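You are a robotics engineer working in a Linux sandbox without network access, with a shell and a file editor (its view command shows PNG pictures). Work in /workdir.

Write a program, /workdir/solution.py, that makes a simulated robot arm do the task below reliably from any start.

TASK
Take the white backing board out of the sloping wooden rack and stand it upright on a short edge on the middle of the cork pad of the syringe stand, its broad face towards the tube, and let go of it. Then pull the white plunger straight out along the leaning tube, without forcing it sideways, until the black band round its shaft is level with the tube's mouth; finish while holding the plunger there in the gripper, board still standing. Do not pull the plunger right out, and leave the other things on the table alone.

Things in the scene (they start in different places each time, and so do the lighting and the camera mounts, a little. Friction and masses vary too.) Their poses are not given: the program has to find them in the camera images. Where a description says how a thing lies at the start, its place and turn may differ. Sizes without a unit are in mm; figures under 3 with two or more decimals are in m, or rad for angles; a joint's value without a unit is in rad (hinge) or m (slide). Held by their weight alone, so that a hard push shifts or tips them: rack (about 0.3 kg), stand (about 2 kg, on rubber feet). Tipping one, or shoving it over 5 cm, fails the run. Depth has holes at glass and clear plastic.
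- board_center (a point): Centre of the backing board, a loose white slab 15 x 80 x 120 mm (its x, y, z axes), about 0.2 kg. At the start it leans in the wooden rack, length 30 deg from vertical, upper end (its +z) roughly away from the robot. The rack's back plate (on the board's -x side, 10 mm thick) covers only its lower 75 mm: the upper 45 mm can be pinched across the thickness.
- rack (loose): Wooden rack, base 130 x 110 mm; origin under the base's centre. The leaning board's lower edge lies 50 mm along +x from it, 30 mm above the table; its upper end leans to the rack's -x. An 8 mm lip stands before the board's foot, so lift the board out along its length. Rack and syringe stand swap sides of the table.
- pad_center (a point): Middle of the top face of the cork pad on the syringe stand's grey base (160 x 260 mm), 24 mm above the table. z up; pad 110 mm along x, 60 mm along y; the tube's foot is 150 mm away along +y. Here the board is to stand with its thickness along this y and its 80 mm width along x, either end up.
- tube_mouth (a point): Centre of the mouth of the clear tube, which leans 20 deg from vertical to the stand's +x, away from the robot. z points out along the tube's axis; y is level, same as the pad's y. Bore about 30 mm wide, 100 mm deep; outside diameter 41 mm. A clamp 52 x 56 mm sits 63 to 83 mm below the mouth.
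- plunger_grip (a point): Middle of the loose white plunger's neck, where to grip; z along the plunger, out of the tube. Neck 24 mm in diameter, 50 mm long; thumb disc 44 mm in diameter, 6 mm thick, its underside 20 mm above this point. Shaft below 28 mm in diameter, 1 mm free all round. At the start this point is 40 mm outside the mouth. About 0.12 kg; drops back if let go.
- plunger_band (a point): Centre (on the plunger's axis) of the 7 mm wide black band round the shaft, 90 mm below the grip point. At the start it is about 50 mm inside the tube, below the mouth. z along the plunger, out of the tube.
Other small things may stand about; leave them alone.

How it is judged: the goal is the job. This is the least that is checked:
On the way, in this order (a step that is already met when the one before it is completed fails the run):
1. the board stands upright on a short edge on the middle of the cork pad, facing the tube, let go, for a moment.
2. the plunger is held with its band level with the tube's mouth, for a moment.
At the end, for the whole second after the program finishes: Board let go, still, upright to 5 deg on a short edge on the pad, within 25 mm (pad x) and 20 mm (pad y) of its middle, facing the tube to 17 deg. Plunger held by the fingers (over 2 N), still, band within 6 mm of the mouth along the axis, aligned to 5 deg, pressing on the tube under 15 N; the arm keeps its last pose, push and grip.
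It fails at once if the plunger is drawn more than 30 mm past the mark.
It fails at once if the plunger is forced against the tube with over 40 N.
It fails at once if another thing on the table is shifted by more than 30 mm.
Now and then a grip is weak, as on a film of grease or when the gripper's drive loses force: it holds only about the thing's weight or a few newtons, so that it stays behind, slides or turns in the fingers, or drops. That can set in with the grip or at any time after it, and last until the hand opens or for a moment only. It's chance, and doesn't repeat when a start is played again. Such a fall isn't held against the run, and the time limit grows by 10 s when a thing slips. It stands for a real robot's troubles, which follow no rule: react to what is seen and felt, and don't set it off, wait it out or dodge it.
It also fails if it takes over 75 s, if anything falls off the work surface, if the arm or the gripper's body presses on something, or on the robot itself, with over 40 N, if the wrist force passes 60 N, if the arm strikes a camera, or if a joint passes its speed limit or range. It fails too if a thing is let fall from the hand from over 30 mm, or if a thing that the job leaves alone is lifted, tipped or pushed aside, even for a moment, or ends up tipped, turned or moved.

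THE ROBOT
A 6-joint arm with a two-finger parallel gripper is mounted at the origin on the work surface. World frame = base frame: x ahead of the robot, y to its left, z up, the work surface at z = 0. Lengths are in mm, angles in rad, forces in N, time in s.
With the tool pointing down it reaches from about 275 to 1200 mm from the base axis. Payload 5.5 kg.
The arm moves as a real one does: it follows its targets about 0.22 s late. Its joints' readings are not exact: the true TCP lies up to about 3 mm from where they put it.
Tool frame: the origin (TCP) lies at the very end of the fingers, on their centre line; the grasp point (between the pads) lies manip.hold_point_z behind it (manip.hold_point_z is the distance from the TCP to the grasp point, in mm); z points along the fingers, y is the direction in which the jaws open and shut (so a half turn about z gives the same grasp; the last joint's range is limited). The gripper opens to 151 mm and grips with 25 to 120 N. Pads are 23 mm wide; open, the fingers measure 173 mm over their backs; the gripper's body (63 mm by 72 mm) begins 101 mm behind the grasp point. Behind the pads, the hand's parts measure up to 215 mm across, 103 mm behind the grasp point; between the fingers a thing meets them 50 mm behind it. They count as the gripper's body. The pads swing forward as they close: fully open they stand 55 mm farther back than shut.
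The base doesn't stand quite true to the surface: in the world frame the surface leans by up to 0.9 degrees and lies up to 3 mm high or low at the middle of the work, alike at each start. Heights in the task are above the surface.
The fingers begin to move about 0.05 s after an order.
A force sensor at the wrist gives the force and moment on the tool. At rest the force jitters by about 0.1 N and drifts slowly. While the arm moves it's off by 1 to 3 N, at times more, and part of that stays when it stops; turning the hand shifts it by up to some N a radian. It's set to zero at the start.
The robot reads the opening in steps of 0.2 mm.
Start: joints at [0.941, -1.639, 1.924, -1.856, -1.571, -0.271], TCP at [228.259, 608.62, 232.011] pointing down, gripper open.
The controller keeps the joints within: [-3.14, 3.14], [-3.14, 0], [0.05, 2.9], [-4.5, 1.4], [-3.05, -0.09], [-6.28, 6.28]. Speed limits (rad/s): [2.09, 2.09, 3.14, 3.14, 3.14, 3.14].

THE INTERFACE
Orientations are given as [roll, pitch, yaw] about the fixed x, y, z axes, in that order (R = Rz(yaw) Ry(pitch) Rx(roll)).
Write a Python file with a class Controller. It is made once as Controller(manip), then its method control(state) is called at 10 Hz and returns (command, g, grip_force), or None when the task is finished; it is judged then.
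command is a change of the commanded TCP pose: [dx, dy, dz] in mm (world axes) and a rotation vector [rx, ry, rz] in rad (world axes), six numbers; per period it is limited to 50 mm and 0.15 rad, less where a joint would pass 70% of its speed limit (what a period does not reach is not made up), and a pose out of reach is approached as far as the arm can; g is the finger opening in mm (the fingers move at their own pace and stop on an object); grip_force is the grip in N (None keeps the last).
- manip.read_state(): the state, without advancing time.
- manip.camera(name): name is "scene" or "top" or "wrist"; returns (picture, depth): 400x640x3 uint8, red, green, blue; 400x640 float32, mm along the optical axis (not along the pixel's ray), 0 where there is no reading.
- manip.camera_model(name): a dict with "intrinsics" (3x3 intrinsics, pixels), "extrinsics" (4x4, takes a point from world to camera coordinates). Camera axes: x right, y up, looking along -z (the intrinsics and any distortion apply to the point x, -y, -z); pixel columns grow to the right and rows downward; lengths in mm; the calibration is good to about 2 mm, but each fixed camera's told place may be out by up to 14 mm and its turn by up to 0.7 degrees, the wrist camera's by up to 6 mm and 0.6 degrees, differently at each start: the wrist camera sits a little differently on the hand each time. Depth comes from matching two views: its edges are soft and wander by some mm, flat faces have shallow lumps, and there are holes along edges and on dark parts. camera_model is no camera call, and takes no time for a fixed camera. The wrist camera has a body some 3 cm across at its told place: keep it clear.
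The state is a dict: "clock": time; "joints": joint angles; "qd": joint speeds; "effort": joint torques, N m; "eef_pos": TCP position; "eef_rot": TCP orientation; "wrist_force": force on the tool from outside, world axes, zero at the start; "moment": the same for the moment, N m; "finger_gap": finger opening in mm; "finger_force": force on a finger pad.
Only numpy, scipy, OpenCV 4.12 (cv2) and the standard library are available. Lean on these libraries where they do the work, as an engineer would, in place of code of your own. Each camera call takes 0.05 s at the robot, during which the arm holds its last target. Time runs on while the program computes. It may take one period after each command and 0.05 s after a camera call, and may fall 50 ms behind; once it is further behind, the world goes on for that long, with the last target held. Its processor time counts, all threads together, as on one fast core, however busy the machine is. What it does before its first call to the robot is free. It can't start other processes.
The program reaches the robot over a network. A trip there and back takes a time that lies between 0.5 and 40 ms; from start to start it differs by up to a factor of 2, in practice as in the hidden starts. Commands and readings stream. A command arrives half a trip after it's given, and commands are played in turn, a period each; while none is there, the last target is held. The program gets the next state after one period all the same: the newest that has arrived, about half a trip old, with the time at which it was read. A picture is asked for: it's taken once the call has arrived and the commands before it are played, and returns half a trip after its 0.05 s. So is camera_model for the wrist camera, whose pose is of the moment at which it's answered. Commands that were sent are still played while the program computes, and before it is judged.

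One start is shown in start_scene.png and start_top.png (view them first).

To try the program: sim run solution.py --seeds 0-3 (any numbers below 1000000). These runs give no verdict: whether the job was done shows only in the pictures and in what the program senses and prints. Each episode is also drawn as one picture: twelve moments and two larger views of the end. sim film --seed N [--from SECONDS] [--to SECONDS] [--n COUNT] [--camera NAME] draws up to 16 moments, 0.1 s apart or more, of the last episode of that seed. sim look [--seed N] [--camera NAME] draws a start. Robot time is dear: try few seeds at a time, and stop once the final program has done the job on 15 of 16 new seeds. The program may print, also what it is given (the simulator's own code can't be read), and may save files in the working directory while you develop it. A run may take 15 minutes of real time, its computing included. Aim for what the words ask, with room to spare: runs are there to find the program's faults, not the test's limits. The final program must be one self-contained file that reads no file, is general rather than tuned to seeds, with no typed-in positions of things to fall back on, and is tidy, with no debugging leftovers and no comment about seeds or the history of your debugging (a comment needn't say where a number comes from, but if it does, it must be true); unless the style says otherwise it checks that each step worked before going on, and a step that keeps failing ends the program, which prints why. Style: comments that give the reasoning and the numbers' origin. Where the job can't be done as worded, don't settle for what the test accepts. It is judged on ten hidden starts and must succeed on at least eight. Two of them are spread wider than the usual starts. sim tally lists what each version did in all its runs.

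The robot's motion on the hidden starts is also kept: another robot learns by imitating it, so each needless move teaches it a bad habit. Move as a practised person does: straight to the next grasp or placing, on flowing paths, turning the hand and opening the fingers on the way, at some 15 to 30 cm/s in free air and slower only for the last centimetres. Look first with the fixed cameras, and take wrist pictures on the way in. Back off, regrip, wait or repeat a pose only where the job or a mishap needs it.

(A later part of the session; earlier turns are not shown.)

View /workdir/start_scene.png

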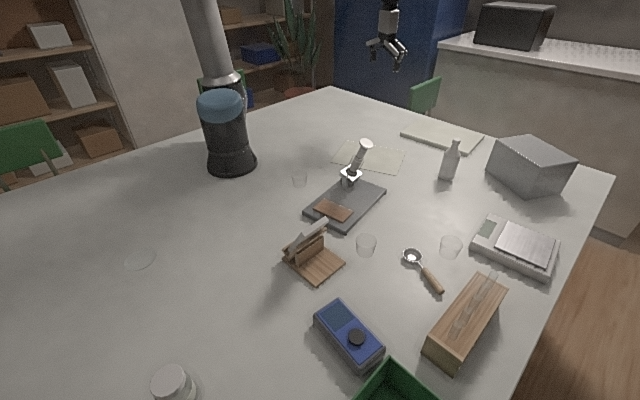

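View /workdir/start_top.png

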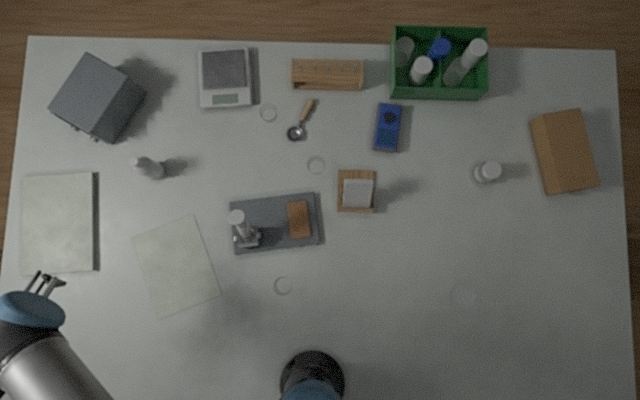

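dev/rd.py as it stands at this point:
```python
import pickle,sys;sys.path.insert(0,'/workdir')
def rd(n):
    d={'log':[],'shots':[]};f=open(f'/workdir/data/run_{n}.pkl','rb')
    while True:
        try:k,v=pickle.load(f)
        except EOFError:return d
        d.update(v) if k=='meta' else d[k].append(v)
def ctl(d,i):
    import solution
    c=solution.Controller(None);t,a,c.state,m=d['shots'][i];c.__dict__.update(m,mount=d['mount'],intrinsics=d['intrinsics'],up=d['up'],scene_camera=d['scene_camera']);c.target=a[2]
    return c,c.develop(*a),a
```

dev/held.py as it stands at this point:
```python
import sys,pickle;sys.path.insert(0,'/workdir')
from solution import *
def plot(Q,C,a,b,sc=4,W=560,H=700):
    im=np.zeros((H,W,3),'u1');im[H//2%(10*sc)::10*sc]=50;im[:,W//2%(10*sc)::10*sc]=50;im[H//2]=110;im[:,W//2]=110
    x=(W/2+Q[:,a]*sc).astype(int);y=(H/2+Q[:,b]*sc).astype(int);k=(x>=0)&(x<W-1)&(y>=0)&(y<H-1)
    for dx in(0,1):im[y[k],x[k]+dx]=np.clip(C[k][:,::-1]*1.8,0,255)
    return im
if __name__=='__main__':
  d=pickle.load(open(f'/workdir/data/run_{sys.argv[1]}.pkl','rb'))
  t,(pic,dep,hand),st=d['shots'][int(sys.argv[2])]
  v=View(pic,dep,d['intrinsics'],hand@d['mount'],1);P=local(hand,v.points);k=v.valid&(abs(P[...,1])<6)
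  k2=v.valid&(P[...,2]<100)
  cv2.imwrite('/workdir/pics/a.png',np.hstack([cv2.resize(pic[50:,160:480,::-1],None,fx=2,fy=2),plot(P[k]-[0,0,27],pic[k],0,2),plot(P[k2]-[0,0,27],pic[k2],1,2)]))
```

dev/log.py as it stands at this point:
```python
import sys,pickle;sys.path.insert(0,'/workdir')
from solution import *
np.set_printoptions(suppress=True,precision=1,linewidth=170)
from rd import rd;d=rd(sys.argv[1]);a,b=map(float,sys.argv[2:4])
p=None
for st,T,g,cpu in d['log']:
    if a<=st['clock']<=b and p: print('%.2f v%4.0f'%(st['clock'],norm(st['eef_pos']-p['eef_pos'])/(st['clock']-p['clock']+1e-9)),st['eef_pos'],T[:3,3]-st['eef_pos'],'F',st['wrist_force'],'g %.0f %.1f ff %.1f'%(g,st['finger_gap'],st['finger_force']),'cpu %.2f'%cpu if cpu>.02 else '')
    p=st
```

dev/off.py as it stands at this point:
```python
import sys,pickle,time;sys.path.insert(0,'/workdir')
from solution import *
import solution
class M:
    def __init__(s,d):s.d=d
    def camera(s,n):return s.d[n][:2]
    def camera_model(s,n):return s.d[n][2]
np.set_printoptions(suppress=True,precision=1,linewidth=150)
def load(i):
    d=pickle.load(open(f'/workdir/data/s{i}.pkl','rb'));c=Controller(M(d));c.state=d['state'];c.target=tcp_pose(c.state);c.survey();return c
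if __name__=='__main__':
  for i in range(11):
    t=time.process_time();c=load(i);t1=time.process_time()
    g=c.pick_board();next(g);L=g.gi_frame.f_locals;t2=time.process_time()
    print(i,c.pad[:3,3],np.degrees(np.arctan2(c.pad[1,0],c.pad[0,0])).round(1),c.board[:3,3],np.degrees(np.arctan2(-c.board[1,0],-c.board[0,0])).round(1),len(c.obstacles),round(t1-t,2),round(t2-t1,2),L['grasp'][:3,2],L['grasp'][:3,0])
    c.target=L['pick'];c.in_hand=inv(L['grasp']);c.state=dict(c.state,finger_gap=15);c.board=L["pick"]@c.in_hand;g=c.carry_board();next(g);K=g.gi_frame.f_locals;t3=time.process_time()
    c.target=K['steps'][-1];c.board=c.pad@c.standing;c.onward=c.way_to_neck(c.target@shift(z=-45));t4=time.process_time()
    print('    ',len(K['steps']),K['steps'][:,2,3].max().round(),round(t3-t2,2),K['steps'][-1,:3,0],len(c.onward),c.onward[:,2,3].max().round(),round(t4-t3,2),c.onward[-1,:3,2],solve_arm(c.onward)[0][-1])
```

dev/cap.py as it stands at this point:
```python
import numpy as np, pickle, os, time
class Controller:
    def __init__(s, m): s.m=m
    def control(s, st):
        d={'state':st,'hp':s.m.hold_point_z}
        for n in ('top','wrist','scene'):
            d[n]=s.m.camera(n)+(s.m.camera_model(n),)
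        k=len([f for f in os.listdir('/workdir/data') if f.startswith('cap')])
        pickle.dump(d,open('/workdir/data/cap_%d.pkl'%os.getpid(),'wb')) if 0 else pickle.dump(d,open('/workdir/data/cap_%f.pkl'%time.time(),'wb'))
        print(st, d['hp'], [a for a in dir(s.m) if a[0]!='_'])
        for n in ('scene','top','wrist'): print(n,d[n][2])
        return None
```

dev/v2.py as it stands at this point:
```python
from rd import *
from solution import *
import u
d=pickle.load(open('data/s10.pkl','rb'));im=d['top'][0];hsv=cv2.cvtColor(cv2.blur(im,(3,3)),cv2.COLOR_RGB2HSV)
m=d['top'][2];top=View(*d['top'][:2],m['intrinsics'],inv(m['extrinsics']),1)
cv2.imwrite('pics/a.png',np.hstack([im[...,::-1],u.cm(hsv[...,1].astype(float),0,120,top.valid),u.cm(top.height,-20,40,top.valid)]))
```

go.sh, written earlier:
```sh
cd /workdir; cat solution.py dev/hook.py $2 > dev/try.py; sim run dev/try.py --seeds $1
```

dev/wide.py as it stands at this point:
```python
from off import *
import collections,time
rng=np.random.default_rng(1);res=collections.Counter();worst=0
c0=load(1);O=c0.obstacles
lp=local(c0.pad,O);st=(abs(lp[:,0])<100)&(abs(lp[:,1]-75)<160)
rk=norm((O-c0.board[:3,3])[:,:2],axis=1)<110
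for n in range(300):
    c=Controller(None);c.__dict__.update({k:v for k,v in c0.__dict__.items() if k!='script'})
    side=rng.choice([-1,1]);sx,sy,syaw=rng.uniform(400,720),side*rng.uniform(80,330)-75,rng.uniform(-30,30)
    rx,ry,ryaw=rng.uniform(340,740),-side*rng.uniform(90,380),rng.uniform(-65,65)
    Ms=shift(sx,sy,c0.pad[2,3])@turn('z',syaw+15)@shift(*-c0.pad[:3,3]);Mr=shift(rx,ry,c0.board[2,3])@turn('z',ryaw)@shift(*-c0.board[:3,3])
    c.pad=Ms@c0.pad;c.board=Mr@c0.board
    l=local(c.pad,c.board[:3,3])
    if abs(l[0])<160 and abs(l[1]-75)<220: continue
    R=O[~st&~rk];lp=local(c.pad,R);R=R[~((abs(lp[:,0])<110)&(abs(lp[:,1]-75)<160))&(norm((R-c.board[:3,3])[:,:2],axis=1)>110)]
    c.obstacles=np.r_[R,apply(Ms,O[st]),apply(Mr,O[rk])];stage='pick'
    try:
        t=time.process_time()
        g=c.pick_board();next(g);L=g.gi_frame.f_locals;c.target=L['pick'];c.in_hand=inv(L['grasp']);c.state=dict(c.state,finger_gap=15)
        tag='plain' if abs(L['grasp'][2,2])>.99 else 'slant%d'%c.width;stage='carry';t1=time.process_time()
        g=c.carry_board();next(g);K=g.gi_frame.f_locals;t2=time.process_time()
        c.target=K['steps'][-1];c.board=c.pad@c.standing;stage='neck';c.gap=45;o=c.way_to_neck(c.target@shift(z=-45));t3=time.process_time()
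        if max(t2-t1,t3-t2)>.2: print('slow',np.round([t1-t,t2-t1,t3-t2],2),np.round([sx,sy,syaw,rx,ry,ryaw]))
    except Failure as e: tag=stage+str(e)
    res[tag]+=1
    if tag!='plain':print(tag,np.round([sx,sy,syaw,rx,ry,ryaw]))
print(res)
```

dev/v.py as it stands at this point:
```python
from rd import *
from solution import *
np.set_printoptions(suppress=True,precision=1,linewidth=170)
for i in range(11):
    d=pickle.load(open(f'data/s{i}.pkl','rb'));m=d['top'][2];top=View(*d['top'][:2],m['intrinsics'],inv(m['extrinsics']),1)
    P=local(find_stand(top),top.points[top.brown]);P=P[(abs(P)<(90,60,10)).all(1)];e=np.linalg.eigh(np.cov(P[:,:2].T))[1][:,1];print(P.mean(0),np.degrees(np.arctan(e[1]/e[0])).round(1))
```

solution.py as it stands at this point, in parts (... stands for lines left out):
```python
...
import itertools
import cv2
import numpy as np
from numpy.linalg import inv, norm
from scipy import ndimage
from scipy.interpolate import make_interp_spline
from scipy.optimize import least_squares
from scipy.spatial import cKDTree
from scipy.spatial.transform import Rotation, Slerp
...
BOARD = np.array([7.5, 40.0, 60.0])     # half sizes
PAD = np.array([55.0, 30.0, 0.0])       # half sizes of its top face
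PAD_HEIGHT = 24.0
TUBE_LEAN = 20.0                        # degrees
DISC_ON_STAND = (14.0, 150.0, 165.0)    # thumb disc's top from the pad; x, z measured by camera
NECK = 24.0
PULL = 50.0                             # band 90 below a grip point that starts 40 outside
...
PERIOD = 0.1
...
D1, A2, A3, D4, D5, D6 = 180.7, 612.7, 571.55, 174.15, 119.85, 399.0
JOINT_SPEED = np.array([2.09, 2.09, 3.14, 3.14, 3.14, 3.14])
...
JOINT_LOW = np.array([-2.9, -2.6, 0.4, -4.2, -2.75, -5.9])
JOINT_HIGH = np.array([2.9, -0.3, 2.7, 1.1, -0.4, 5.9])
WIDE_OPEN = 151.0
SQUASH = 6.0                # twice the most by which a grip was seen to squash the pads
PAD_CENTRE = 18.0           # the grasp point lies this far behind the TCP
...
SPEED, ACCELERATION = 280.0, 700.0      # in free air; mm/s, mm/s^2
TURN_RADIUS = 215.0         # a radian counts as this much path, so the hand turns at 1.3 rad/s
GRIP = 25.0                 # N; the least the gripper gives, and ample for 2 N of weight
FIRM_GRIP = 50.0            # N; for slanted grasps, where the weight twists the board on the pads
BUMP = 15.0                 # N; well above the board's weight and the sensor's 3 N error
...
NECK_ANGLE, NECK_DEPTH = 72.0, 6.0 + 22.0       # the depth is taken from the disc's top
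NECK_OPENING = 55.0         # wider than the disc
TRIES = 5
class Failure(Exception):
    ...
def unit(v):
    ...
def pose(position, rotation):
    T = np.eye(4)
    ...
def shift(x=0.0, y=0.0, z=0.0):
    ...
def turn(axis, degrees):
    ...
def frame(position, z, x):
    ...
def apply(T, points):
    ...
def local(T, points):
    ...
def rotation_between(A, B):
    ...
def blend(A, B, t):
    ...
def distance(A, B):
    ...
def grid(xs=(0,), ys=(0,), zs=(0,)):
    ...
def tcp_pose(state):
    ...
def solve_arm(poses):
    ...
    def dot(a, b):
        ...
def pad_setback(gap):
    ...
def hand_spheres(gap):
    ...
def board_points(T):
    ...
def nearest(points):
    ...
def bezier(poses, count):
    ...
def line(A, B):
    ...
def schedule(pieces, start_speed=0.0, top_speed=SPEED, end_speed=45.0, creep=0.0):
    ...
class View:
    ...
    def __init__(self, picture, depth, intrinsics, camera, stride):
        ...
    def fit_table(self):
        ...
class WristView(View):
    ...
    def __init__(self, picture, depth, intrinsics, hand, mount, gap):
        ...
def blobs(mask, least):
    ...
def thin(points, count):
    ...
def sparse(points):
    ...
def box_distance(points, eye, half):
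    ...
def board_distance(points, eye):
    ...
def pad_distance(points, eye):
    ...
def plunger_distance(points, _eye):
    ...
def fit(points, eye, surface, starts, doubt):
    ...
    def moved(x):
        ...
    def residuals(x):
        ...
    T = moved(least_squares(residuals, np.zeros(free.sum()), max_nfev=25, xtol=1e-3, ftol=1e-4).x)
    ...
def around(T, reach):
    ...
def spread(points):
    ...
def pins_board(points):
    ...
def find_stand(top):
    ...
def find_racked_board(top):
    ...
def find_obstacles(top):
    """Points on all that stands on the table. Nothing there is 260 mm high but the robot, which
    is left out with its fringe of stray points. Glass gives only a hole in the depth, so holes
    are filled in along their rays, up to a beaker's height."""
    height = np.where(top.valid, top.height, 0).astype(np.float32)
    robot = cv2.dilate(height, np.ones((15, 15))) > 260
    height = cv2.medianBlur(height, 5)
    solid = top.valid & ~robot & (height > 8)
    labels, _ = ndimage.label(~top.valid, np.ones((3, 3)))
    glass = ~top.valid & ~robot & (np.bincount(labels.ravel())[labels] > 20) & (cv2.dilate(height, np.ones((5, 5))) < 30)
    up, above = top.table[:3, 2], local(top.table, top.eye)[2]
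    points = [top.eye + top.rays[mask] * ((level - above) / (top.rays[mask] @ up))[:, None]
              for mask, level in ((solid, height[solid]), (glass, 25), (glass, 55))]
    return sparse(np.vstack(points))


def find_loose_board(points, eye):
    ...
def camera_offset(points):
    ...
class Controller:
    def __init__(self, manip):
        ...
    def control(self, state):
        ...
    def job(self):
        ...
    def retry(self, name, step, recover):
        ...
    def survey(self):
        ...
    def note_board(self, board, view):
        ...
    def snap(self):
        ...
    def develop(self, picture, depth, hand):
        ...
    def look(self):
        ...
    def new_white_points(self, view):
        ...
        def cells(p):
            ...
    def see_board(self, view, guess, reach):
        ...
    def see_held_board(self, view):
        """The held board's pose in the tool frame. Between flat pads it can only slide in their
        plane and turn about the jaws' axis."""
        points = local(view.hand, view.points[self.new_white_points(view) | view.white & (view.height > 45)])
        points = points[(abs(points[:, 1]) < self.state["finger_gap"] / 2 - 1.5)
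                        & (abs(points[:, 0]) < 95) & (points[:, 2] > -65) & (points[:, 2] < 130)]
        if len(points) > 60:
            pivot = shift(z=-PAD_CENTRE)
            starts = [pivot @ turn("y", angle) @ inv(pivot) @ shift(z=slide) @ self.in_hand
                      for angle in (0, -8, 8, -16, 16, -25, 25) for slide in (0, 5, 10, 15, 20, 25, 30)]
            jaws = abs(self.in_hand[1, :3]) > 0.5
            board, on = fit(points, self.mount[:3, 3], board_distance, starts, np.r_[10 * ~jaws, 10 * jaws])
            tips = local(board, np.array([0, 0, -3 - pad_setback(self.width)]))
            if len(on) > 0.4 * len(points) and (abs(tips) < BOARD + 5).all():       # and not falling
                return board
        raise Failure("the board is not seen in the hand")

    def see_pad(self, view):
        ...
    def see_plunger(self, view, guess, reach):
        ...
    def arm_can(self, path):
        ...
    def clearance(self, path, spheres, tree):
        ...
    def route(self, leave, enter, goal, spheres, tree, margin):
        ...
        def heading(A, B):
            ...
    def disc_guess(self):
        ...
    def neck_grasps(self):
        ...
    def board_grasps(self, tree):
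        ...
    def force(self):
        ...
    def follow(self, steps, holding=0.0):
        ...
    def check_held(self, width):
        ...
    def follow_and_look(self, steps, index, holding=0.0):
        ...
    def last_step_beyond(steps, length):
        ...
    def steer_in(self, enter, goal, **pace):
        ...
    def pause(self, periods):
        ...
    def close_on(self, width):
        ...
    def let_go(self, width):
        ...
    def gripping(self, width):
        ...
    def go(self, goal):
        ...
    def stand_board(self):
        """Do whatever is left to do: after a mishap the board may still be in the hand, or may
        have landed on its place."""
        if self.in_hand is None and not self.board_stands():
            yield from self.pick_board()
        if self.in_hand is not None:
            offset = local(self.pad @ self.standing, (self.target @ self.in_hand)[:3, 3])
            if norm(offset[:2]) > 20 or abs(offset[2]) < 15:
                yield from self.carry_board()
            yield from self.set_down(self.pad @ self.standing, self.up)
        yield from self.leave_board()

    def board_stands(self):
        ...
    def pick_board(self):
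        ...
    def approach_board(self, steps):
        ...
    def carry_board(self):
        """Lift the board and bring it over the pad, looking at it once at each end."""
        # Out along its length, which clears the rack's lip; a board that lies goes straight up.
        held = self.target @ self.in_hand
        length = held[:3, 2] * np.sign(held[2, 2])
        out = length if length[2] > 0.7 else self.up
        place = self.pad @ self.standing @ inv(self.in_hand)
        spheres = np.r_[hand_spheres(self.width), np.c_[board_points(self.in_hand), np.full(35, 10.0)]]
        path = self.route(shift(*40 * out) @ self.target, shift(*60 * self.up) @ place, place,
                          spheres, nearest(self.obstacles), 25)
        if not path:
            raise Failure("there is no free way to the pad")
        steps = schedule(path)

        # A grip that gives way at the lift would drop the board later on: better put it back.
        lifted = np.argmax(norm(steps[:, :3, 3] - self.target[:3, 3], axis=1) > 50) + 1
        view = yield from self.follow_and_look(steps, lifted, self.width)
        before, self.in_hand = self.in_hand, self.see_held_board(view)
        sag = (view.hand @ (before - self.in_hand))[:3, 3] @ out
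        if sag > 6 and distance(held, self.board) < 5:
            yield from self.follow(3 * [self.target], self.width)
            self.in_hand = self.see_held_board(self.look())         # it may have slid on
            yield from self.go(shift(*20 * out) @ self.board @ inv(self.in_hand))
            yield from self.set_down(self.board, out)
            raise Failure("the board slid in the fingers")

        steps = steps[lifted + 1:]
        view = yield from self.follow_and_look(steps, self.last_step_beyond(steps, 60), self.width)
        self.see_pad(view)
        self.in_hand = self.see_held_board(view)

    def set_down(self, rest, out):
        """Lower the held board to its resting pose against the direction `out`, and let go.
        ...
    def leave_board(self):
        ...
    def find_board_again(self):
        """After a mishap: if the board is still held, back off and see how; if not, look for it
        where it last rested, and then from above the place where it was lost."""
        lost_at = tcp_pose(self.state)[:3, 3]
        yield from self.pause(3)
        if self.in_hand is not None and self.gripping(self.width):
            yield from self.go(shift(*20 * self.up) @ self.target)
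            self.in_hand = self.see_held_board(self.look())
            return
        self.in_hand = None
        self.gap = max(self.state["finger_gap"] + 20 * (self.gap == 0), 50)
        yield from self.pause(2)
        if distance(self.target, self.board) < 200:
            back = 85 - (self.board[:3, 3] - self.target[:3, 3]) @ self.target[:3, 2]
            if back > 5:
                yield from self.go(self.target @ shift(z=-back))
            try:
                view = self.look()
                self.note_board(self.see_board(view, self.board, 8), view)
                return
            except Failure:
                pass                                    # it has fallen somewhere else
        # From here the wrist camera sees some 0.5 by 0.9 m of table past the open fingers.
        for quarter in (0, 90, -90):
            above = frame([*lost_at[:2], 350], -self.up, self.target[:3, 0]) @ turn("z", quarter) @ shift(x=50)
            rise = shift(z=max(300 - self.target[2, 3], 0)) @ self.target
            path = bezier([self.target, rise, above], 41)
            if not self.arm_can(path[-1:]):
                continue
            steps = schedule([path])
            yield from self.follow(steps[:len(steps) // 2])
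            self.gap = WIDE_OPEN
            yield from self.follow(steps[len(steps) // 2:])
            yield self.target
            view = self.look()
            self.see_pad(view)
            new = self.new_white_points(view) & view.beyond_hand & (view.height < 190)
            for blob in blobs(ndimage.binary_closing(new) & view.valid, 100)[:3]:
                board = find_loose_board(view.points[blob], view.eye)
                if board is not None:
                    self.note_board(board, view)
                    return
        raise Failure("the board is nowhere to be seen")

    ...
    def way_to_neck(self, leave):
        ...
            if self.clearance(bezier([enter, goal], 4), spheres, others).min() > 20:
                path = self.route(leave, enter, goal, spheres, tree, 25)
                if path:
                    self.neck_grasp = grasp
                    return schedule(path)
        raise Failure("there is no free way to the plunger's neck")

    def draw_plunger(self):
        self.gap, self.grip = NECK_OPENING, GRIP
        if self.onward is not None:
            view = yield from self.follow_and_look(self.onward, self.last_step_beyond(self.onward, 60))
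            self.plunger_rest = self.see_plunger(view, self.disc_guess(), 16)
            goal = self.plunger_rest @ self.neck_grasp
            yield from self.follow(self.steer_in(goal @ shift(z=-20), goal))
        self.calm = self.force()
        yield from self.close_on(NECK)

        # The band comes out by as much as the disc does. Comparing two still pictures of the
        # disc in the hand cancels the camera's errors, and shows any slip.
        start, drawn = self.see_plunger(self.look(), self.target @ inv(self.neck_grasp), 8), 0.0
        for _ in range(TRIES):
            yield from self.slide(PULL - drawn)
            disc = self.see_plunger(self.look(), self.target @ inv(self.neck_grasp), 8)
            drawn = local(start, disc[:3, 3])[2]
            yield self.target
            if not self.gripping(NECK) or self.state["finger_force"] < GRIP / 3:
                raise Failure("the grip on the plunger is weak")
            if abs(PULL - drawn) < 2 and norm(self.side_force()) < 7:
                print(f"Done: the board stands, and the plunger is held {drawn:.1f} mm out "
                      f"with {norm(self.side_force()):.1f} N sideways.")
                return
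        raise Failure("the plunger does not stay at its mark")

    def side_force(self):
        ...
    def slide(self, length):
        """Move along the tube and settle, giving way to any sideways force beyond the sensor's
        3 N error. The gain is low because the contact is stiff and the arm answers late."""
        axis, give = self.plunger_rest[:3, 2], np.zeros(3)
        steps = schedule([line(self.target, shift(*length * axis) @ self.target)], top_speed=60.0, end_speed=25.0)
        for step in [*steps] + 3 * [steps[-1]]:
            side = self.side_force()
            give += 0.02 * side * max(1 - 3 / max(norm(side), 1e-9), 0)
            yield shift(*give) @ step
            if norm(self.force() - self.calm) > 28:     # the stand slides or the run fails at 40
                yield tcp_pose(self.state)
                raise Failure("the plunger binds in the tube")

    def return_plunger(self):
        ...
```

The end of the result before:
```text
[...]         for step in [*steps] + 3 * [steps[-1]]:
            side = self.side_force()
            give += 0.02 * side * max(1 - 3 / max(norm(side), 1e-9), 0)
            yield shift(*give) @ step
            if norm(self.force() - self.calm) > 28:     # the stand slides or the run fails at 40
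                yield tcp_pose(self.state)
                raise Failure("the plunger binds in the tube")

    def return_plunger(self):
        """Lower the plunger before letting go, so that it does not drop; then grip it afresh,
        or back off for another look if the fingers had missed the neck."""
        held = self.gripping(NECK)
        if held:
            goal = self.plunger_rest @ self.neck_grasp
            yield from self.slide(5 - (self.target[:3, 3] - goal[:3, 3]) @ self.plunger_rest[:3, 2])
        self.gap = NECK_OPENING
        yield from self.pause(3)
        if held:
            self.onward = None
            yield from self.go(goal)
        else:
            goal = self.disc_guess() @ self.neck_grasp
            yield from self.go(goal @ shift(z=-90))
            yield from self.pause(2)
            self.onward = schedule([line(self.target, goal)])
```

```bash
cd /workdir; python3 - <<'E'
s=open('solution.py').read()
def rep(a,b):
    global s
    assert s.count(a)==1,(s.count(a),a);s=s.replace(a,b)
rep('''    glass = ~top.valid & ~robot & (np.bincount(labels.ravel())[labels] > 20) & (cv2.dilate(height, np.ones((5, 5))) < 30)
''','''    hole = ~top.valid & (np.bincount(labels.ravel())[labels] > 20)
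    glass = hole & ~robot & (cv2.dilate(height, np.ones((5, 5))) < 30)      # not a tall thing's edge
''')
rep('''            above = frame([*lost_at[:2], 350], -self.up, self.target[:3, 0]) @ turn("z", quarter) @ shift(x=50)
''','''            above = frame([*lost_at[:2], 350], -self.up, self.target[:3, 0])
            above = above @ turn("z", quarter) @ shift(x=50)
''')
rep('''        steps = schedule([line(self.target, shift(*length * axis) @ self.target)], top_speed=60.0, end_speed=25.0)
''','''        path = line(self.target, shift(*length * axis) @ self.target)
        steps = schedule([path], top_speed=60.0, end_speed=25.0)
''')
rep("# the stand slides or the run fails at 40","# well short of the 40 N that the task allows")
rep('''    def draw_plunger(self):
''','''    def draw_plunger(self):
        """Grip the neck (after a regrip the hand is there already) and pull to the mark."""
''')
open('solution.py','w').write(s)
E
OMP_NUM_THREADS=1 python3 dev/wide.py; sh dev/go.sh 24-25 dev/drop.py | grep -v 'drawn\|disc'; sh dev/go.sh 26-26 dev/inj.py | grep -v 'drawn'
```

```text
seed 24: ran (15.27 s, 0.55 s of it while the program computed)
  peaks (forces smoothed over 0.04 s; joint_speed as a share of its limit): {'wrist_N': 10.46, 'joint_speed': 0.38}
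  printed:
      [0.0] 55_-35 pad [ 553.9 -345.6   24.5] board [430.2 290.8  74.6] mount [  87.2   -7.8 -226.4] up [14.5  8.3]
      [2.1] board [-0.2 19.6  7.1 -0.4 -0.6 -1.2] dist 152.3
      [3.3] drop at 5.8
      [3.9] held [-0.   0.2 -0.4 -0.1  0.   0. ]
    6.4 s, standing the board: it slipped out of the fingers
      [8.1] pad [-6.2 -1.8  2.5  0.  -0.  -0.3] h 24.3
       loose 771 (array([ 626., -289.,   30.]), array([ 1.  , -0.  ,  0.01]))
      [9.8] board [-1.4  4.8  2.7  0.1 -0.1  0.8] dist 141.1
    11.2 s, standing the board: there is no free way to the pad
      [12.0] held [-2.2  0.   0.8 -0.  -0.6 -0. ]
    12.0 s, standing the board: there is no free way to the pad
    13.0 s, standing the board: the board is not seen in the hand
    13.8 s, standing the board: the board is not seen in the hand
    Stopped: standing the board failed 5 times
seed 25: ran (20.64 s, 0.09 s of it while the program computed)
  peaks (forces smoothed over 0.04 s; joint_speed as a share of its limit): {'wrist_N': 11.96, 'joint_speed': 0.5}
  printed:
      [0.0] 58_5 pad [579.9  48.4  10.7] board [ 456.4 -248.7   72.5] mount [  94.1   -8.9 -223.6] up [16.6 11.7]
      [3.8] board [-2.8 -0.9 18.4 -0.2 -0.7  0.5] dist 150.1
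      [5.1] drop at 6.4
    5.8 s, standing the board: it slipped out of the fingers
      [6.3] board [ 0.8  0.5  0.   0.  -1.5 -0. ] dist 101.9
    8.2 s, standing the board: it slipped out of the fingers
      [8.7] board [ 1.   0.2 -0.1  0.1 -1.8  0.5] dist 102.3
      [10.7] held [-0.   0.5 -1.2  0.  -0.   0. ]
      [12.2] pad [ 2.4 -3.   2.1 -0.  -0.   0.2] h 24.3
      [12.2] held [-0.  -0.1  0.   0.1  0.  -0. ]
      [15.3] board [ 1.2 -0.4 -0.7 -0.5  0.1 -0.7] dist 99.5
    Done: the board stands, and the plunger is held 49.0 mm out with 0.8 N sideways.
2 run
seed 26: ran (25.89 s, 0.08 s of it while the program computed)
  peaks (forces smoothed over 0.04 s; joint_speed as a share of its limit): {'wrist_N': 21.21, 'joint_speed': 0.36}
  printed:
      [0.0] 44_10 pad [435.1  97.3  14.1] board [ 528.  -139.1   69.9] mount [  96.2  -11.2 -222.5] up [15.7 11.2]
      [3.5] board [-5.8 13.8 21.   1.3 -0.9  1.7] dist 163.8
      [5.5] held [ -0.   -1.5 -25.9   0.7   0.   -0. ]
      [5.8] held [ 0.  -0.2 -0.  -0.   0.  -0. ]
    7.8 s, standing the board: the board slid in the fingers
      [8.8] board [-0.8 -0.1  0.1  0.4 -0.1 -0.6] dist 74.0
      [10.8] held [-0.  -0.4 -0.9 -0.1 -0.  -0. ]
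      [12.0] pad [-6.2 -0.8 -0.1  0.   0.   0.2] h 24.2
      [12.0] held [ 0.   0.1  0.   0.1 -0.   0. ]
    12.4 s, standing the board: the grip faltered
      [13.1] held [ 0.   0.  -0.1 -0.1  0.  -0. ]
      [15.7] board [ 0.3  1.8  1.1  0.3 -0.6 -0.9] dist 75.3
      [17.7] disc [-1.1 -1.3 -1.9] on stand [ 12.3 148.7 163.6] in hand [ 13.6 -10.5  55.8]
      [18.9] disc [ 0.3 -1.8  0.1] on stand [ 12.6 147.4 163.7] in hand [ 27.1   0.  -25.6]
      [20.3] disc [ 0.5 -2.  -0.9] on stand [ 29.4 147.3 209.8] in hand [ 27.1  -0.  -25.6]
    20.5 s, drawing the plunger: the grip on the plunger is weak
      [22.8] disc [ 0.3 -1.7  0. ] on stand [ 12.6 147.5 163.7] in hand [ 26.9  -0.  -25.9]
      [24.3] disc [ 0.7 -1.4 -1.1] on stand [ 29.6 147.9 209.5] in hand [ 26.7  -0.4 -26. ]
    Done: the board stands, and the plunger is held 48.9 mm out with 0.2 N sideways.
1 run
Traceback (most recent call last):
  File "/workdir/dev/wide.py", line 21, in <module>
    g=c.carry_board();next(g);K=g.gi_frame.f_locals;t2=time.process_time()
                      ~~~~^^^
  File "/workdir/solution.py", line 864, in carry_board
    place = self.pad @ self.standing @ inv(self.in_hand)
            ~~~~~~~~~^~~~~~~~~~~~~~~
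ValueError: matmul: Input operand 1 does not have enough dimensions (has 0, gufunc core with signature (n?,k),(k,m?)->(n?,m?) requires 1)
```

```bash
cd /workdir; cat > dev/v.py <<'E'
from rd import *
from solution import *
from held import plot
np.set_printoptions(suppress=True,precision=1,linewidth=190)
d=rd('55_-35');print([round(s[0],1) for s in d['shots']])
c,v,a=ctl(d,-3);c.width=80.
print(local(c.pad,c.board[:3,3]),c.target[:3,:3].round(2),c.in_hand,c.state['joints'],sep='\n')
T=[t for s,t,*_ in d['log'] if s['clock']<11.2][-1];c.target=T
for f in(-90,90):
  for e in (0,180):
    st=shift(z=60)@turn('z',f)@turn('y',e);place=c.pad@st@inv(c.in_hand)
    if place[2,2]>0:continue
    print(f,e,place[:3,2],c.arm_can(place[None]),np.degrees(norm(rotation_between(T,place))),solve_arm(np.array([T,place]))[0])
    ac,cl=c.arm_can,c.clearance
    sp=np.r_[hand_spheres(80), np.c_[board_points(c.in_hand), np.full(35, 10.0)]];tree=nearest(c.obstacles);L=[]
    def A(p):
        L.append(p);return ac(p)
    c.arm_can=A;r=c.route(shift(*40*c.up)@T,shift(*60*c.up)@place,place,sp,tree,25);c.arm_can=ac
    print(bool(r))
    for p in (L[0],L[-1]):
        j,h=solve_arm(p);print(ac(p),cl(p,sp,tree)[::2],j.min(0),j.max(0),norm(h-c.scene_camera,axis=-1).min(),h[...,2].min())
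c,v,a=ctl(d,-1);P=local(v.hand,v.points);k=v.white&(abs(P[...,1])<37)&(P[...,2]>-65)&(P[...,2]<130)&(c.new_white_points(v)|(v.height>45))
cv2.imwrite('pics/a.png',np.hstack([cv2.resize(a[0][...,::-1],(1120,700)),plot(P[k],a[0][::2,::2][k],0,2,2)]))
E
python3 dev/v.py
```

View /workdir/pics/a.png

```text
[2.1, 3.9, 8.1, 9.8, 12.0, 13.0, 13.8]
[44.7 90.6  0.2]
[[-0.8  0.1 -0.7]
 [ 0.1  1.   0. ]
 [ 0.7 -0.  -0.8]]
[[ 0.6  0.   0.8 21.1]
 [ 0.   1.  -0.  -0. ]
 [-0.8  0.   0.6 10.6]
 [ 0.   0.   0.   1. ]]
[-0.5 -1.   1.5 -1.4 -1.9 -3.5]
-90 180 [-0.2 -0.7 -0.6] True 126.04801819806484 [[-0.5 -1.   1.5 -1.4 -1.9  2.8]
 [-0.4 -1.4  2.2 -2.6 -2.4  4.5]]
False
True [  3.2  -2.3  -7.7   1.4  11.1  21.2  29.1  37.   88.8  94.6 100.4 103.4 101.9  95.1  31.1] [-0.5 -1.5  1.5 -2.5 -2.4  2.8] [-0.4 -1.   2.2 -1.4 -1.9  4.5] 298.2484734628071 377.8300036308083
True [ -2.8  -0.2   8.   28.2 237.6 261.  271.8 271.4 261.5 242.7 215.1 180.2 142.  106.7  31.1] [-0.5 -1.6  1.4 -2.5 -2.4  2.8] [-0.4 -1.   2.2 -1.3 -1.9  4.5] 243.5350032289519 389.44481844562307
90 180 [ 0.2  0.7 -0.7] True 114.27746961012897 [[-0.5 -1.   1.5 -1.4 -1.9  2.8]
 [-1.1 -1.2  1.7 -1.4 -1.1  0.5]]
False
True [  3.3  -3.5  -2.5  11.3  11.3  21.4  36.1  86.8  90.1  95.5 100.8 103.4 101.7  95.   83.5] [-1.1 -1.4  1.5 -1.7 -1.9  0.5] [-0.5 -1.   1.8 -1.3 -1.1  2.8] 280.76161851237026 377.77500808013815
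True [ -2.9   1.5  10.3  39.5 236.8 260.6 272.3 272.6 262.8 243.6 215.5 180.2 141.8 106.6  83.5] [-1.1 -1.5  1.4 -1.3 -1.9  0.5] [-0.5 -1.   1.7 -1.2 -1.1  2.8] 230.86356004165137 389.389822894953
```

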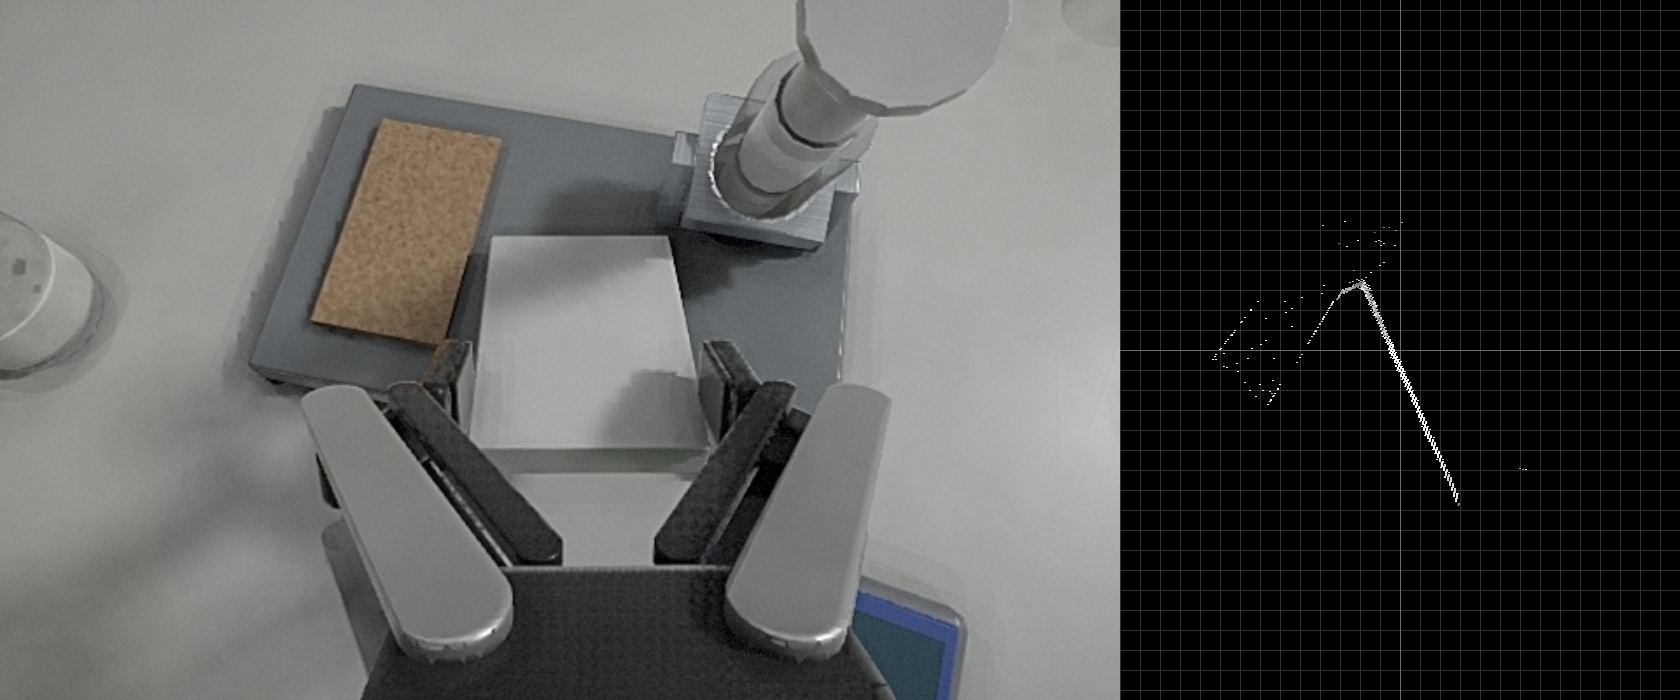

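```bash
cd /workdir; python3 dev/log.py 55_-35 10.9 13.9; cat > dev/v.py <<'E'
from rd import *
from solution import *
import solution
np.set_printoptions(suppress=True,precision=1,linewidth=190)
d=rd('55_-35')
f=solution.fit
def F(p,*a):
    T,on=f(p,*a);print(len(p),len(on),T[:3,3],np.degrees(rotation_between(c.in_hand,T)),local(T,np.array([0,0,-14.])));return T,on
solution.fit=F
for i in(-3,-2,-1):
    c,v,a=ctl(d,i);c.width=80.
    try:c.see_held_board(v)
    except Failure as e:print(e)
E
python3 dev/v.py
```

```text
10.91 v  16 [ 647.6 -285.9   23.4] [-0.5  0.  -0.6] F [ 0.1 -0.1 -0.4] g 0 95.4 ff 0.0 
11.01 v   5 [ 647.3 -285.9   23.1] [-0.2  0.  -0.3] F [ 5.5  4.6 11.2] g 0 79.5 ff 10.5 
11.11 v   5 [ 647.5 -286.    23.5] [-0.4  0.1 -0.7] F [1.8 1.  9.2] g 0 77.8 ff 55.8 
11.21 v   0 [ 647.5 -286.    23.5] [-0.4  0.1 -0.7] F [2.  1.  9.5] g 0 77.8 ff 55.9 cpu 0.23
11.42 v   0 [ 647.5 -286.    23.5] [-0.4  0.1 -0.7] F [2.1 1.  9.8] g 0 77.8 ff 55.9 
11.52 v   0 [ 647.5 -286.    23.5] [-0.4  0.2 -0.7] F [2.1 1.1 9.9] g 0 77.8 ff 55.9 
11.62 v   0 [ 647.5 -286.    23.5] [-0.3  0.2  2.4] F [2.2 1.  9.8] g 0 77.8 ff 55.9 
11.72 v   0 [ 647.5 -286.    23.5] [-0.2  0.2 10.2] F [2.3 0.9 8.1] g 0 77.8 ff 55.8 
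11.82 v   6 [ 647.2 -285.9   24. ] [ 0.1  0.1 15.8] F [ 0.5 -0.6 -1.8] g 0 77.8 ff 56.6 
11.92 v  30 [ 647.1 -285.7   27. ] [ 0.3  0.  15.8] F [ 0.9 -0.3 -2.1] g 0 77.8 ff 56.6 
12.02 v  51 [ 647.2 -285.7   32.2] [ 0.2  0.  10.7] F [ 0.1 -0.5 -2. ] g 0 77.8 ff 56.7 cpu 0.24
12.40 v  26 [ 647.4 -285.7   42.2] [ 0.  -0.   0.6] F [-0.1 -0.1 -1. ] g 0 77.8 ff 40.8 
12.50 v   3 [ 647.4 -285.7   42.5] [ 0.  -0.   0.3] F [ 0.1 -0.3 -1.2] g 0 78.1 ff 31.9 
12.60 v   1 [ 647.4 -285.7   42.6] [0.1 0.  3.3] F [ 0.1 -0.3 -1.1] g 0 78.1 ff 31.2 
12.70 v   1 [ 647.4 -285.7   42.8] [ 0.2  0.1 10.9] F [ 0.2 -0.4 -1.3] g 0 78.1 ff 31.2 
12.80 v  10 [ 647.3 -285.6   43.7] [ 0.3  0.1 16.1] F [ 0.4 -0.4 -1.9] g 0 78.1 ff 31.0 
12.90 v  33 [ 647.3 -285.6   47. ] [ 0.4  0.  15.8] F [-0.4 -0.1 -1.6] g 0 78.1 ff 30.1 
13.00 v  52 [ 647.5 -285.6   52.2] [ 0.2  0.  10.6] F [-0.2 -0.1 -1.5] g 0 78.1 ff 28.8 cpu 0.03
13.17 v  43 [ 647.7 -285.6   59.3] [-0.   0.1  3.5] F [ 0.2 -0.1 -0.8] g 0 78.1 ff 26.9 
13.27 v  19 [ 647.7 -285.5   61.3] [-0.   0.   1.6] F [ 0.3 -0.2 -0.9] g 0 78.1 ff 26.3 
13.37 v   9 [ 647.7 -285.5   62.1] [0.  0.  3.8] F [ 0.1 -0.2 -1.3] g 0 78.0 ff 30.2 
13.47 v   4 [ 647.7 -285.5   62.5] [ 0.2  0.1 11.1] F [-0.  -0.3 -1.3] g 0 78.0 ff 31.2 
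13.57 v  11 [ 647.6 -285.5   63.6] [ 0.3  0.1 16.2] F [-0.1 -0.3 -2. ] g 0 78.0 ff 31.2 
13.67 v  34 [ 647.6 -285.4   67. ] [ 0.4  0.  15.8] F [-0.1 -0.2 -1.9] g 0 77.8 ff 31.2 
13.77 v  52 [ 647.8 -285.4   72.1] [ 0.2  0.  10.7] F [-0.1 -0.3 -0.7] g 0 77.6 ff 31.2 cpu 0.03
4768 4619 [20.3 -0.  12.8] [-0.  -0.6 -0. ] [  7.2  -0.  -32.9]
4492 4353 [ 7.7 -0.  20.7] [  0.  -13.8   0. ] [ 13.9  -0.  -32.7]
the board is not seen in the hand
3892 3761 [-1.6 -0.  24.5] [ -0. -26.  -0.] [ 16.8  -0.  -34.7]
the board is not seen in the hand
```

```bash
cd /workdir; python3 - <<'E'
s=open('solution.py').read()
def rep(a,b):
    global s
    assert s.count(a)==1,(s.count(a),a);s=s.replace(a,b)
def between(a,b,new):
    global s
    i=s.index(a);j=s.index(b,i);s=s[:i]+new+s[j:]
rep("(abs(tips) < BOARD + 5).all():       # and not falling","(abs(tips) < BOARD + 15).all():      # and not falling")
between("        # Out along its length, which clears","        steps = schedule(path)\n\n        # A grip",'''        held = self.target @ self.in_hand
        place = self.pad @ self.standing @ inv(self.in_hand)
        spheres = np.r_[hand_spheres(self.width), np.c_[board_points(self.in_hand), np.full(35, 10.0)]]
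        # Out along its length, which clears the rack's lip. A board that lies goes straight up,
        # or back the way the hand came if something hangs over it.
        length, tree = held[:3, 2] * np.sign(held[2, 2]), nearest(self.obstacles)
        ways = [length] if length[2] > 0.7 else [self.up, -self.target[:3, 2]]
        for lift, out in itertools.product((40, 100), ways):
            leave = shift(*lift * out) @ self.target
            path = self.route(leave, shift(*60 * self.up) @ place, place, spheres, tree, 25)
            if path:
                break
        else:
            raise Failure("there is no free way to the pad")
''')
rep('''        self.see_pad(view)
        self.in_hand = self.see_held_board(view)
''','''        self.see_pad(view)
        self.in_hand = self.see_held_board(view)
        if norm(rotation_between(before, self.in_hand)) > 0.2:
            raise Failure("the board turned in the fingers")
''')
rep('''            offset = local(self.pad @ self.standing, (self.target @ self.in_hand)[:3, 3])
            if norm(offset[:2]) > 20 or abs(offset[2]) < 15:
''','''            held = inv(self.pad) @ self.target @ self.in_hand
            if norm(held[:2, 3]) > 20 or held[2, 3] < BOARD[2] + 15 or abs(held[2, 2]) < 0.98:
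''')
rep("TRIES = 5","TRIES = 6                   # a mishap costs up to 9 s, so six tries fit in the 75 s")
open('solution.py','w').write(s)
E
python3 - <<'E'
s=open('/workdir/dev/wide.py').read()
s=s.replace("c.target=L['pick'];","c.target=L['pick'];c.standing,c.width=L['standing'],L['width'];");open('/workdir/dev/wide.py','w').write(s)
E
OMP_NUM_THREADS=1 python3 dev/wide.py
cat > dev/flat.py <<'E'
from off import *
import collections
rng=np.random.default_rng(2);res=collections.Counter()
for n in range(150):
    if n%15==0:c0=load(n//15)
    c=Controller(None);c.__dict__.update({k:v for k,v in c0.__dict__.items() if k!='script'})
    t=rng.uniform(.2,1.15);p=c.board[:3,3]*(1-t)+c.pad[:3,3]*t+np.r_[rng.normal(0,60,2),0]
    B=c.table@shift(*local(c.table,p)[:2],7.5)@turn('z',rng.uniform(0,360))@turn('y',90)
    l=local(B,c.obstacles);u=(abs(l[:,1:])<BOARD[1:]+3).all(1);h=local(c.table,c.obstacles[u])[:,2]
    if len(h):
        if h[h<120].max(initial=0)>28 or u.sum()<150:continue
        B=shift(z=22)@B
    c.board=B;c.target=frame([*p[:2],350],[0,0,-1],[1,0,0]);c.state=dict(c.state,joints=solve_arm(c.target[None])[0][0],finger_gap=80);stage='pick';t0=time.process_time()
    try:
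        g=c.pick_board();next(g);L=g.gi_frame.f_locals;c.target=L['pick'];c.standing,c.width=L['standing'],L['width'];c.in_hand=inv(L['grasp']);stage='carry'
        g=c.carry_board();next(g);c.target=g.gi_frame.f_locals['steps'][-1];c.board=c.pad@c.standing;c.gap=110;stage='neck';c.way_to_neck(c.target@shift(z=-45));tag='ok'
    except Failure as e:tag=stage+str(e);print(tag,local(c.pad,B[:3,3]),B[:3,3])
    res[tag]+=1
print(res)
E
OMP_NUM_THREADS=1 python3 dev/flat.py
```

```text
slant15 [ 717.  226.   30.  721. -284.  -25.]
slant15 [ 451.  152.   26.  704. -336.  -28.]
slant15 [ 521.  180.  -27.  708. -338.  -47.]
Counter({'plain': 287, 'slant15': 3})
Counter({'ok': 49})
```

```bash
cd /workdir; md5sum solution.py; sim run solution.py --seeds 100-107 | grep -v 'drawn\|printed'
```

```text
685908284f53cc1c8ab136a900009bf8  solution.py
seed 100: ran (15.12 s, 0.1 s of it while the program computed)
  peaks (forces smoothed over 0.04 s; joint_speed as a share of its limit): {'wrist_N': 12.32, 'joint_speed': 0.5}
    Done: the board stands, and the plunger is held 48.8 mm out with 0.6 N sideways.
seed 101: ran (17.77 s, 0.1 s of it while the program computed)
  peaks (forces smoothed over 0.04 s; joint_speed as a share of its limit): {'wrist_N': 19.11, 'joint_speed': 0.51}
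    4.3 s, standing the board: it slipped out of the fingers
    Done: the board stands, and the plunger is held 49.1 mm out with 0.8 N sideways.
seed 102: ran (14.72 s, 0.09 s of it while the program computed)
  peaks (forces smoothed over 0.04 s; joint_speed as a share of its limit): {'wrist_N': 19.58, 'joint_speed': 0.51}
    Done: the board stands, and the plunger is held 48.8 mm out with 0.9 N sideways.
seed 103: ran (1.53 s, 0.08 s of it while the program computed)
  peaks (forces smoothed over 0.04 s; joint_speed as a share of its limit): {'wrist_N': 0.04, 'joint_speed': 0.0}
    Stopped: the top camera shows no board leaning in the rack
seed 104: ran (14.64 s, 0.1 s of it while the program computed)
  peaks (forces smoothed over 0.04 s; joint_speed as a share of its limit): {'wrist_N': 15.12, 'joint_speed': 0.52}
    Done: the board stands, and the plunger is held 48.9 mm out with 1.0 N sideways.
seed 105: ran (15.12 s, 0.08 s of it while the program computed)
  peaks (forces smoothed over 0.04 s; joint_speed as a share of its limit): {'wrist_N': 15.2, 'joint_speed': 0.53}
    Done: the board stands, and the plunger is held 49.2 mm out with 0.5 N sideways.
seed 106: ran (15.25 s, 0.12 s of it while the program computed)
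  peaks (forces smoothed over 0.04 s; joint_speed as a share of its limit): {'wrist_N': 23.35, 'joint_speed': 0.36}
    Done: the board stands, and the plunger is held 49.1 mm out with 0.5 N sideways.
seed 107: ran (14.77 s, 0.1 s of it while the program computed)
  peaks (forces smoothed over 0.04 s; joint_speed as a share of its limit): {'wrist_N': 14.0, 'joint_speed': 0.48}
    Done: the board stands, and the plunger is held 48.9 mm out with 0.9 N sideways.
8 run
```

```bash
cd /workdir; sim run dev/cap.py --seeds 103-103 | head -1; mv data/cap_*.pkl data/s11.pkl; sed -i 's/s10/s11/' dev/v2.py; python3 dev/v2.py; cat > dev/v.py <<'E'
from rd import *
from solution import *
import solution
np.set_printoptions(suppress=True,precision=1,linewidth=190)
f=solution.fit
def F(p,*a):
    T,on=f(p,*a);print('  ',len(p),round(len(on)/len(p),2),T[:3,3],spread(on));return T,on
solution.fit=F
for i in range(12):
    d=pickle.load(open(f'data/s{i}.pkl','rb'));m=d['top'][2];top=View(*d['top'][:2],m['intrinsics'],inv(m['extrinsics']),1)
    print(i,[(r.sum(),spread(top.points[r]),top.points[r].mean(0)[:2]) for r in blobs(top.white&(top.height>120)&(top.height<146),30) if r.sum()<600 and top.points[r].mean(0)[1]<450])
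    try:find_racked_board(top)
    except Failure as e:print(e)
E
python3 dev/v.py
```

View /workdir/pics/a.png

```text
seed 103: ran (1.52 s)
0 [(np.int64(186), array([52.7, 54.7, 18. ]), array([ 464. , -274.9])), (np.int64(121), array([ 34.9, 118.5,  24.8]), array([74.2,  0.5])), (np.int64(47), array([20.5, 23.2, 15.7]), array([610.2, 244.5]))]
   811 0.78 [ 448.5 -258.7   88.2] [ 15.5  81.7 102.3]
1 [(np.int64(199), array([23.8, 75.7, 18.1]), array([ 623.1, -260.5])), (np.int64(94), array([32.2, 94.9, 25.5]), array([79.1, 18.6])), (np.int64(52), array([25.6, 22.5, 25.1]), array([602.2, 374.7]))]
   771 0.75 [ 599.6 -259.5   93. ] [ 18.7  78.7 105.3]
   525 0.11 [82.3 14.2 91.2] [19.2 81.7 71.5]
2 [(np.int64(172), array([27.5, 70.8, 17.7]), array([630.6, 125.4])), (np.int64(112), array([ 33.9, 123.2,  25.6]), array([55.1, 14.2])), (np.int64(39), array([15.8, 25.6, 15. ]), array([ 497.7, -201.9]))]
   753 0.78 [607.9 131.6  72.5] [ 14.  77. 106.]
3 [(np.int64(161), array([46.4, 62.3, 19.2]), array([ 613.2, -103.6])), (np.int64(125), array([ 44. , 132. ,  25.8]), array([54.8,  1.9])), (np.int64(39), array([19.9, 25.9, 18.4]), array([592.7, 268.8]))]
   696 0.7 [ 592.6 -118.6   66. ] [ 16.6  78.8 104.6]
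4 [(np.int64(203), array([39. , 71.6, 18.5]), array([ 498.3, -242.8])), (np.int64(84), array([32.9, 85.3, 23.7]), array([67.2, 11.7])), (np.int64(53), array([24.2, 23.7, 18.1]), array([634.4, 254.5]))]
   731 0.79 [ 475.3 -237.3   90.8] [ 13.2  79.6 104.7]
   327 0.16 [61.9 19.  91.8] [19.1 82.5 83.4]
5 [(np.int64(169), array([27.2, 70. , 18.6]), array([422.5, 188.2])), (np.int64(106), array([ 30.3, 100.1,  25.4]), array([69.2,  9.6])), (np.int64(36), array([11.8, 29. , 20.8]), array([ 490.9, -153. ]))]
   703 0.76 [398.2 187.   74.6] [ 16.2  78.  103.1]
   497 0.12 [65.6 13.8 82.2] [18.8 80.  86.5]
6 [(np.int64(168), array([30.4, 71.2, 18.9]), array([566.4, 174.5])), (np.int64(85), array([25.2, 81.6, 25. ]), array([66.8, 10.6])), (np.int64(36), array([16.5, 25.1, 18. ]), array([522., -95.]))]
   697 0.8 [544.4 181.9  74.1] [ 12.4  80.3 104.6]
   373 0.11 [60.8  8.6 80.1] [18.4 82.1 55.8]
7 [(np.int64(155), array([23.8, 70.5, 18.6]), array([ 553.2, -158.5])), (np.int64(51), array([22.1, 25.1, 22. ]), array([613.6, 187.7])), (np.int64(47), array([31.2, 48.5, 24.6]), array([65.7, 34.9])), (np.int64(34), array([ 7.5, 38. , 25.5]), array([ 76.4, -13.5]))]
   713 0.67 [ 528.6 -160.5   88.8] [ 11.8  78.6 101.9]
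8 [(np.int64(154), array([16.7, 73.7, 17.5]), array([540.4, 185.4])), (np.int64(57), array([12.5, 43.8, 25.5]), array([ 68.9, -20.7])), (np.int64(42), array([17.8, 25.3, 20.5]), array([512.5, -38.4])), (np.int64(41), array([29.7, 33. , 25. ]), array([54.5, 37.8]))]
   730 0.78 [517.5 188.4  79. ] [ 16.2  78.5 105.2]
9 [(np.int64(161), array([55.5, 57.5, 17.7]), array([659.9, 242.9])), (np.int64(104), array([ 21.2, 103.2,  25.9]), array([81.8, 11. ])), (np.int64(43), array([18.7, 26.4, 18.4]), array([ 497.8, -202.2]))]
   632 0.83 [640.8 257.9  80.2] [ 15.3  78.1 104.1]
   586 0.09 [85.8 12.1 83.6] [17.9 81.7 63.9]
10 [(np.int64(167), array([26.3, 68.9, 17.9]), array([422.8, 190.5])), (np.int64(78), array([30.7, 71.2, 25.8]), array([70.6, 25.8])), (np.int64(43), array([18.4, 34.5, 24.5]), array([ 63. , -31.1])), (np.int64(40), array([15.9, 28.8, 23. ]), array([ 491.5, -154. ]))]
   712 0.82 [399.2 187.   75.6] [ 13.7  80.8 103.9]
   500 0.08 [65.8 22.  78.5] [18.6 82.4 66.6]
11 [(np.int64(182), array([40.3, 66.1, 17.8]), array([565.3, 149. ])), (np.int64(87), array([36.5, 77. , 25. ]), array([70.1, 40.7])), (np.int64(43), array([19.5, 23.6, 20.8]), array([ 545. , -170.8]))]
   775 0.53 [539.5 145.7  78.4] [ 15.3  72.1 102. ]
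   517 0.1 [67.  39.3 76.3] [20.4 80.4 68.2]
the top camera shows no board leaning in the rack
```

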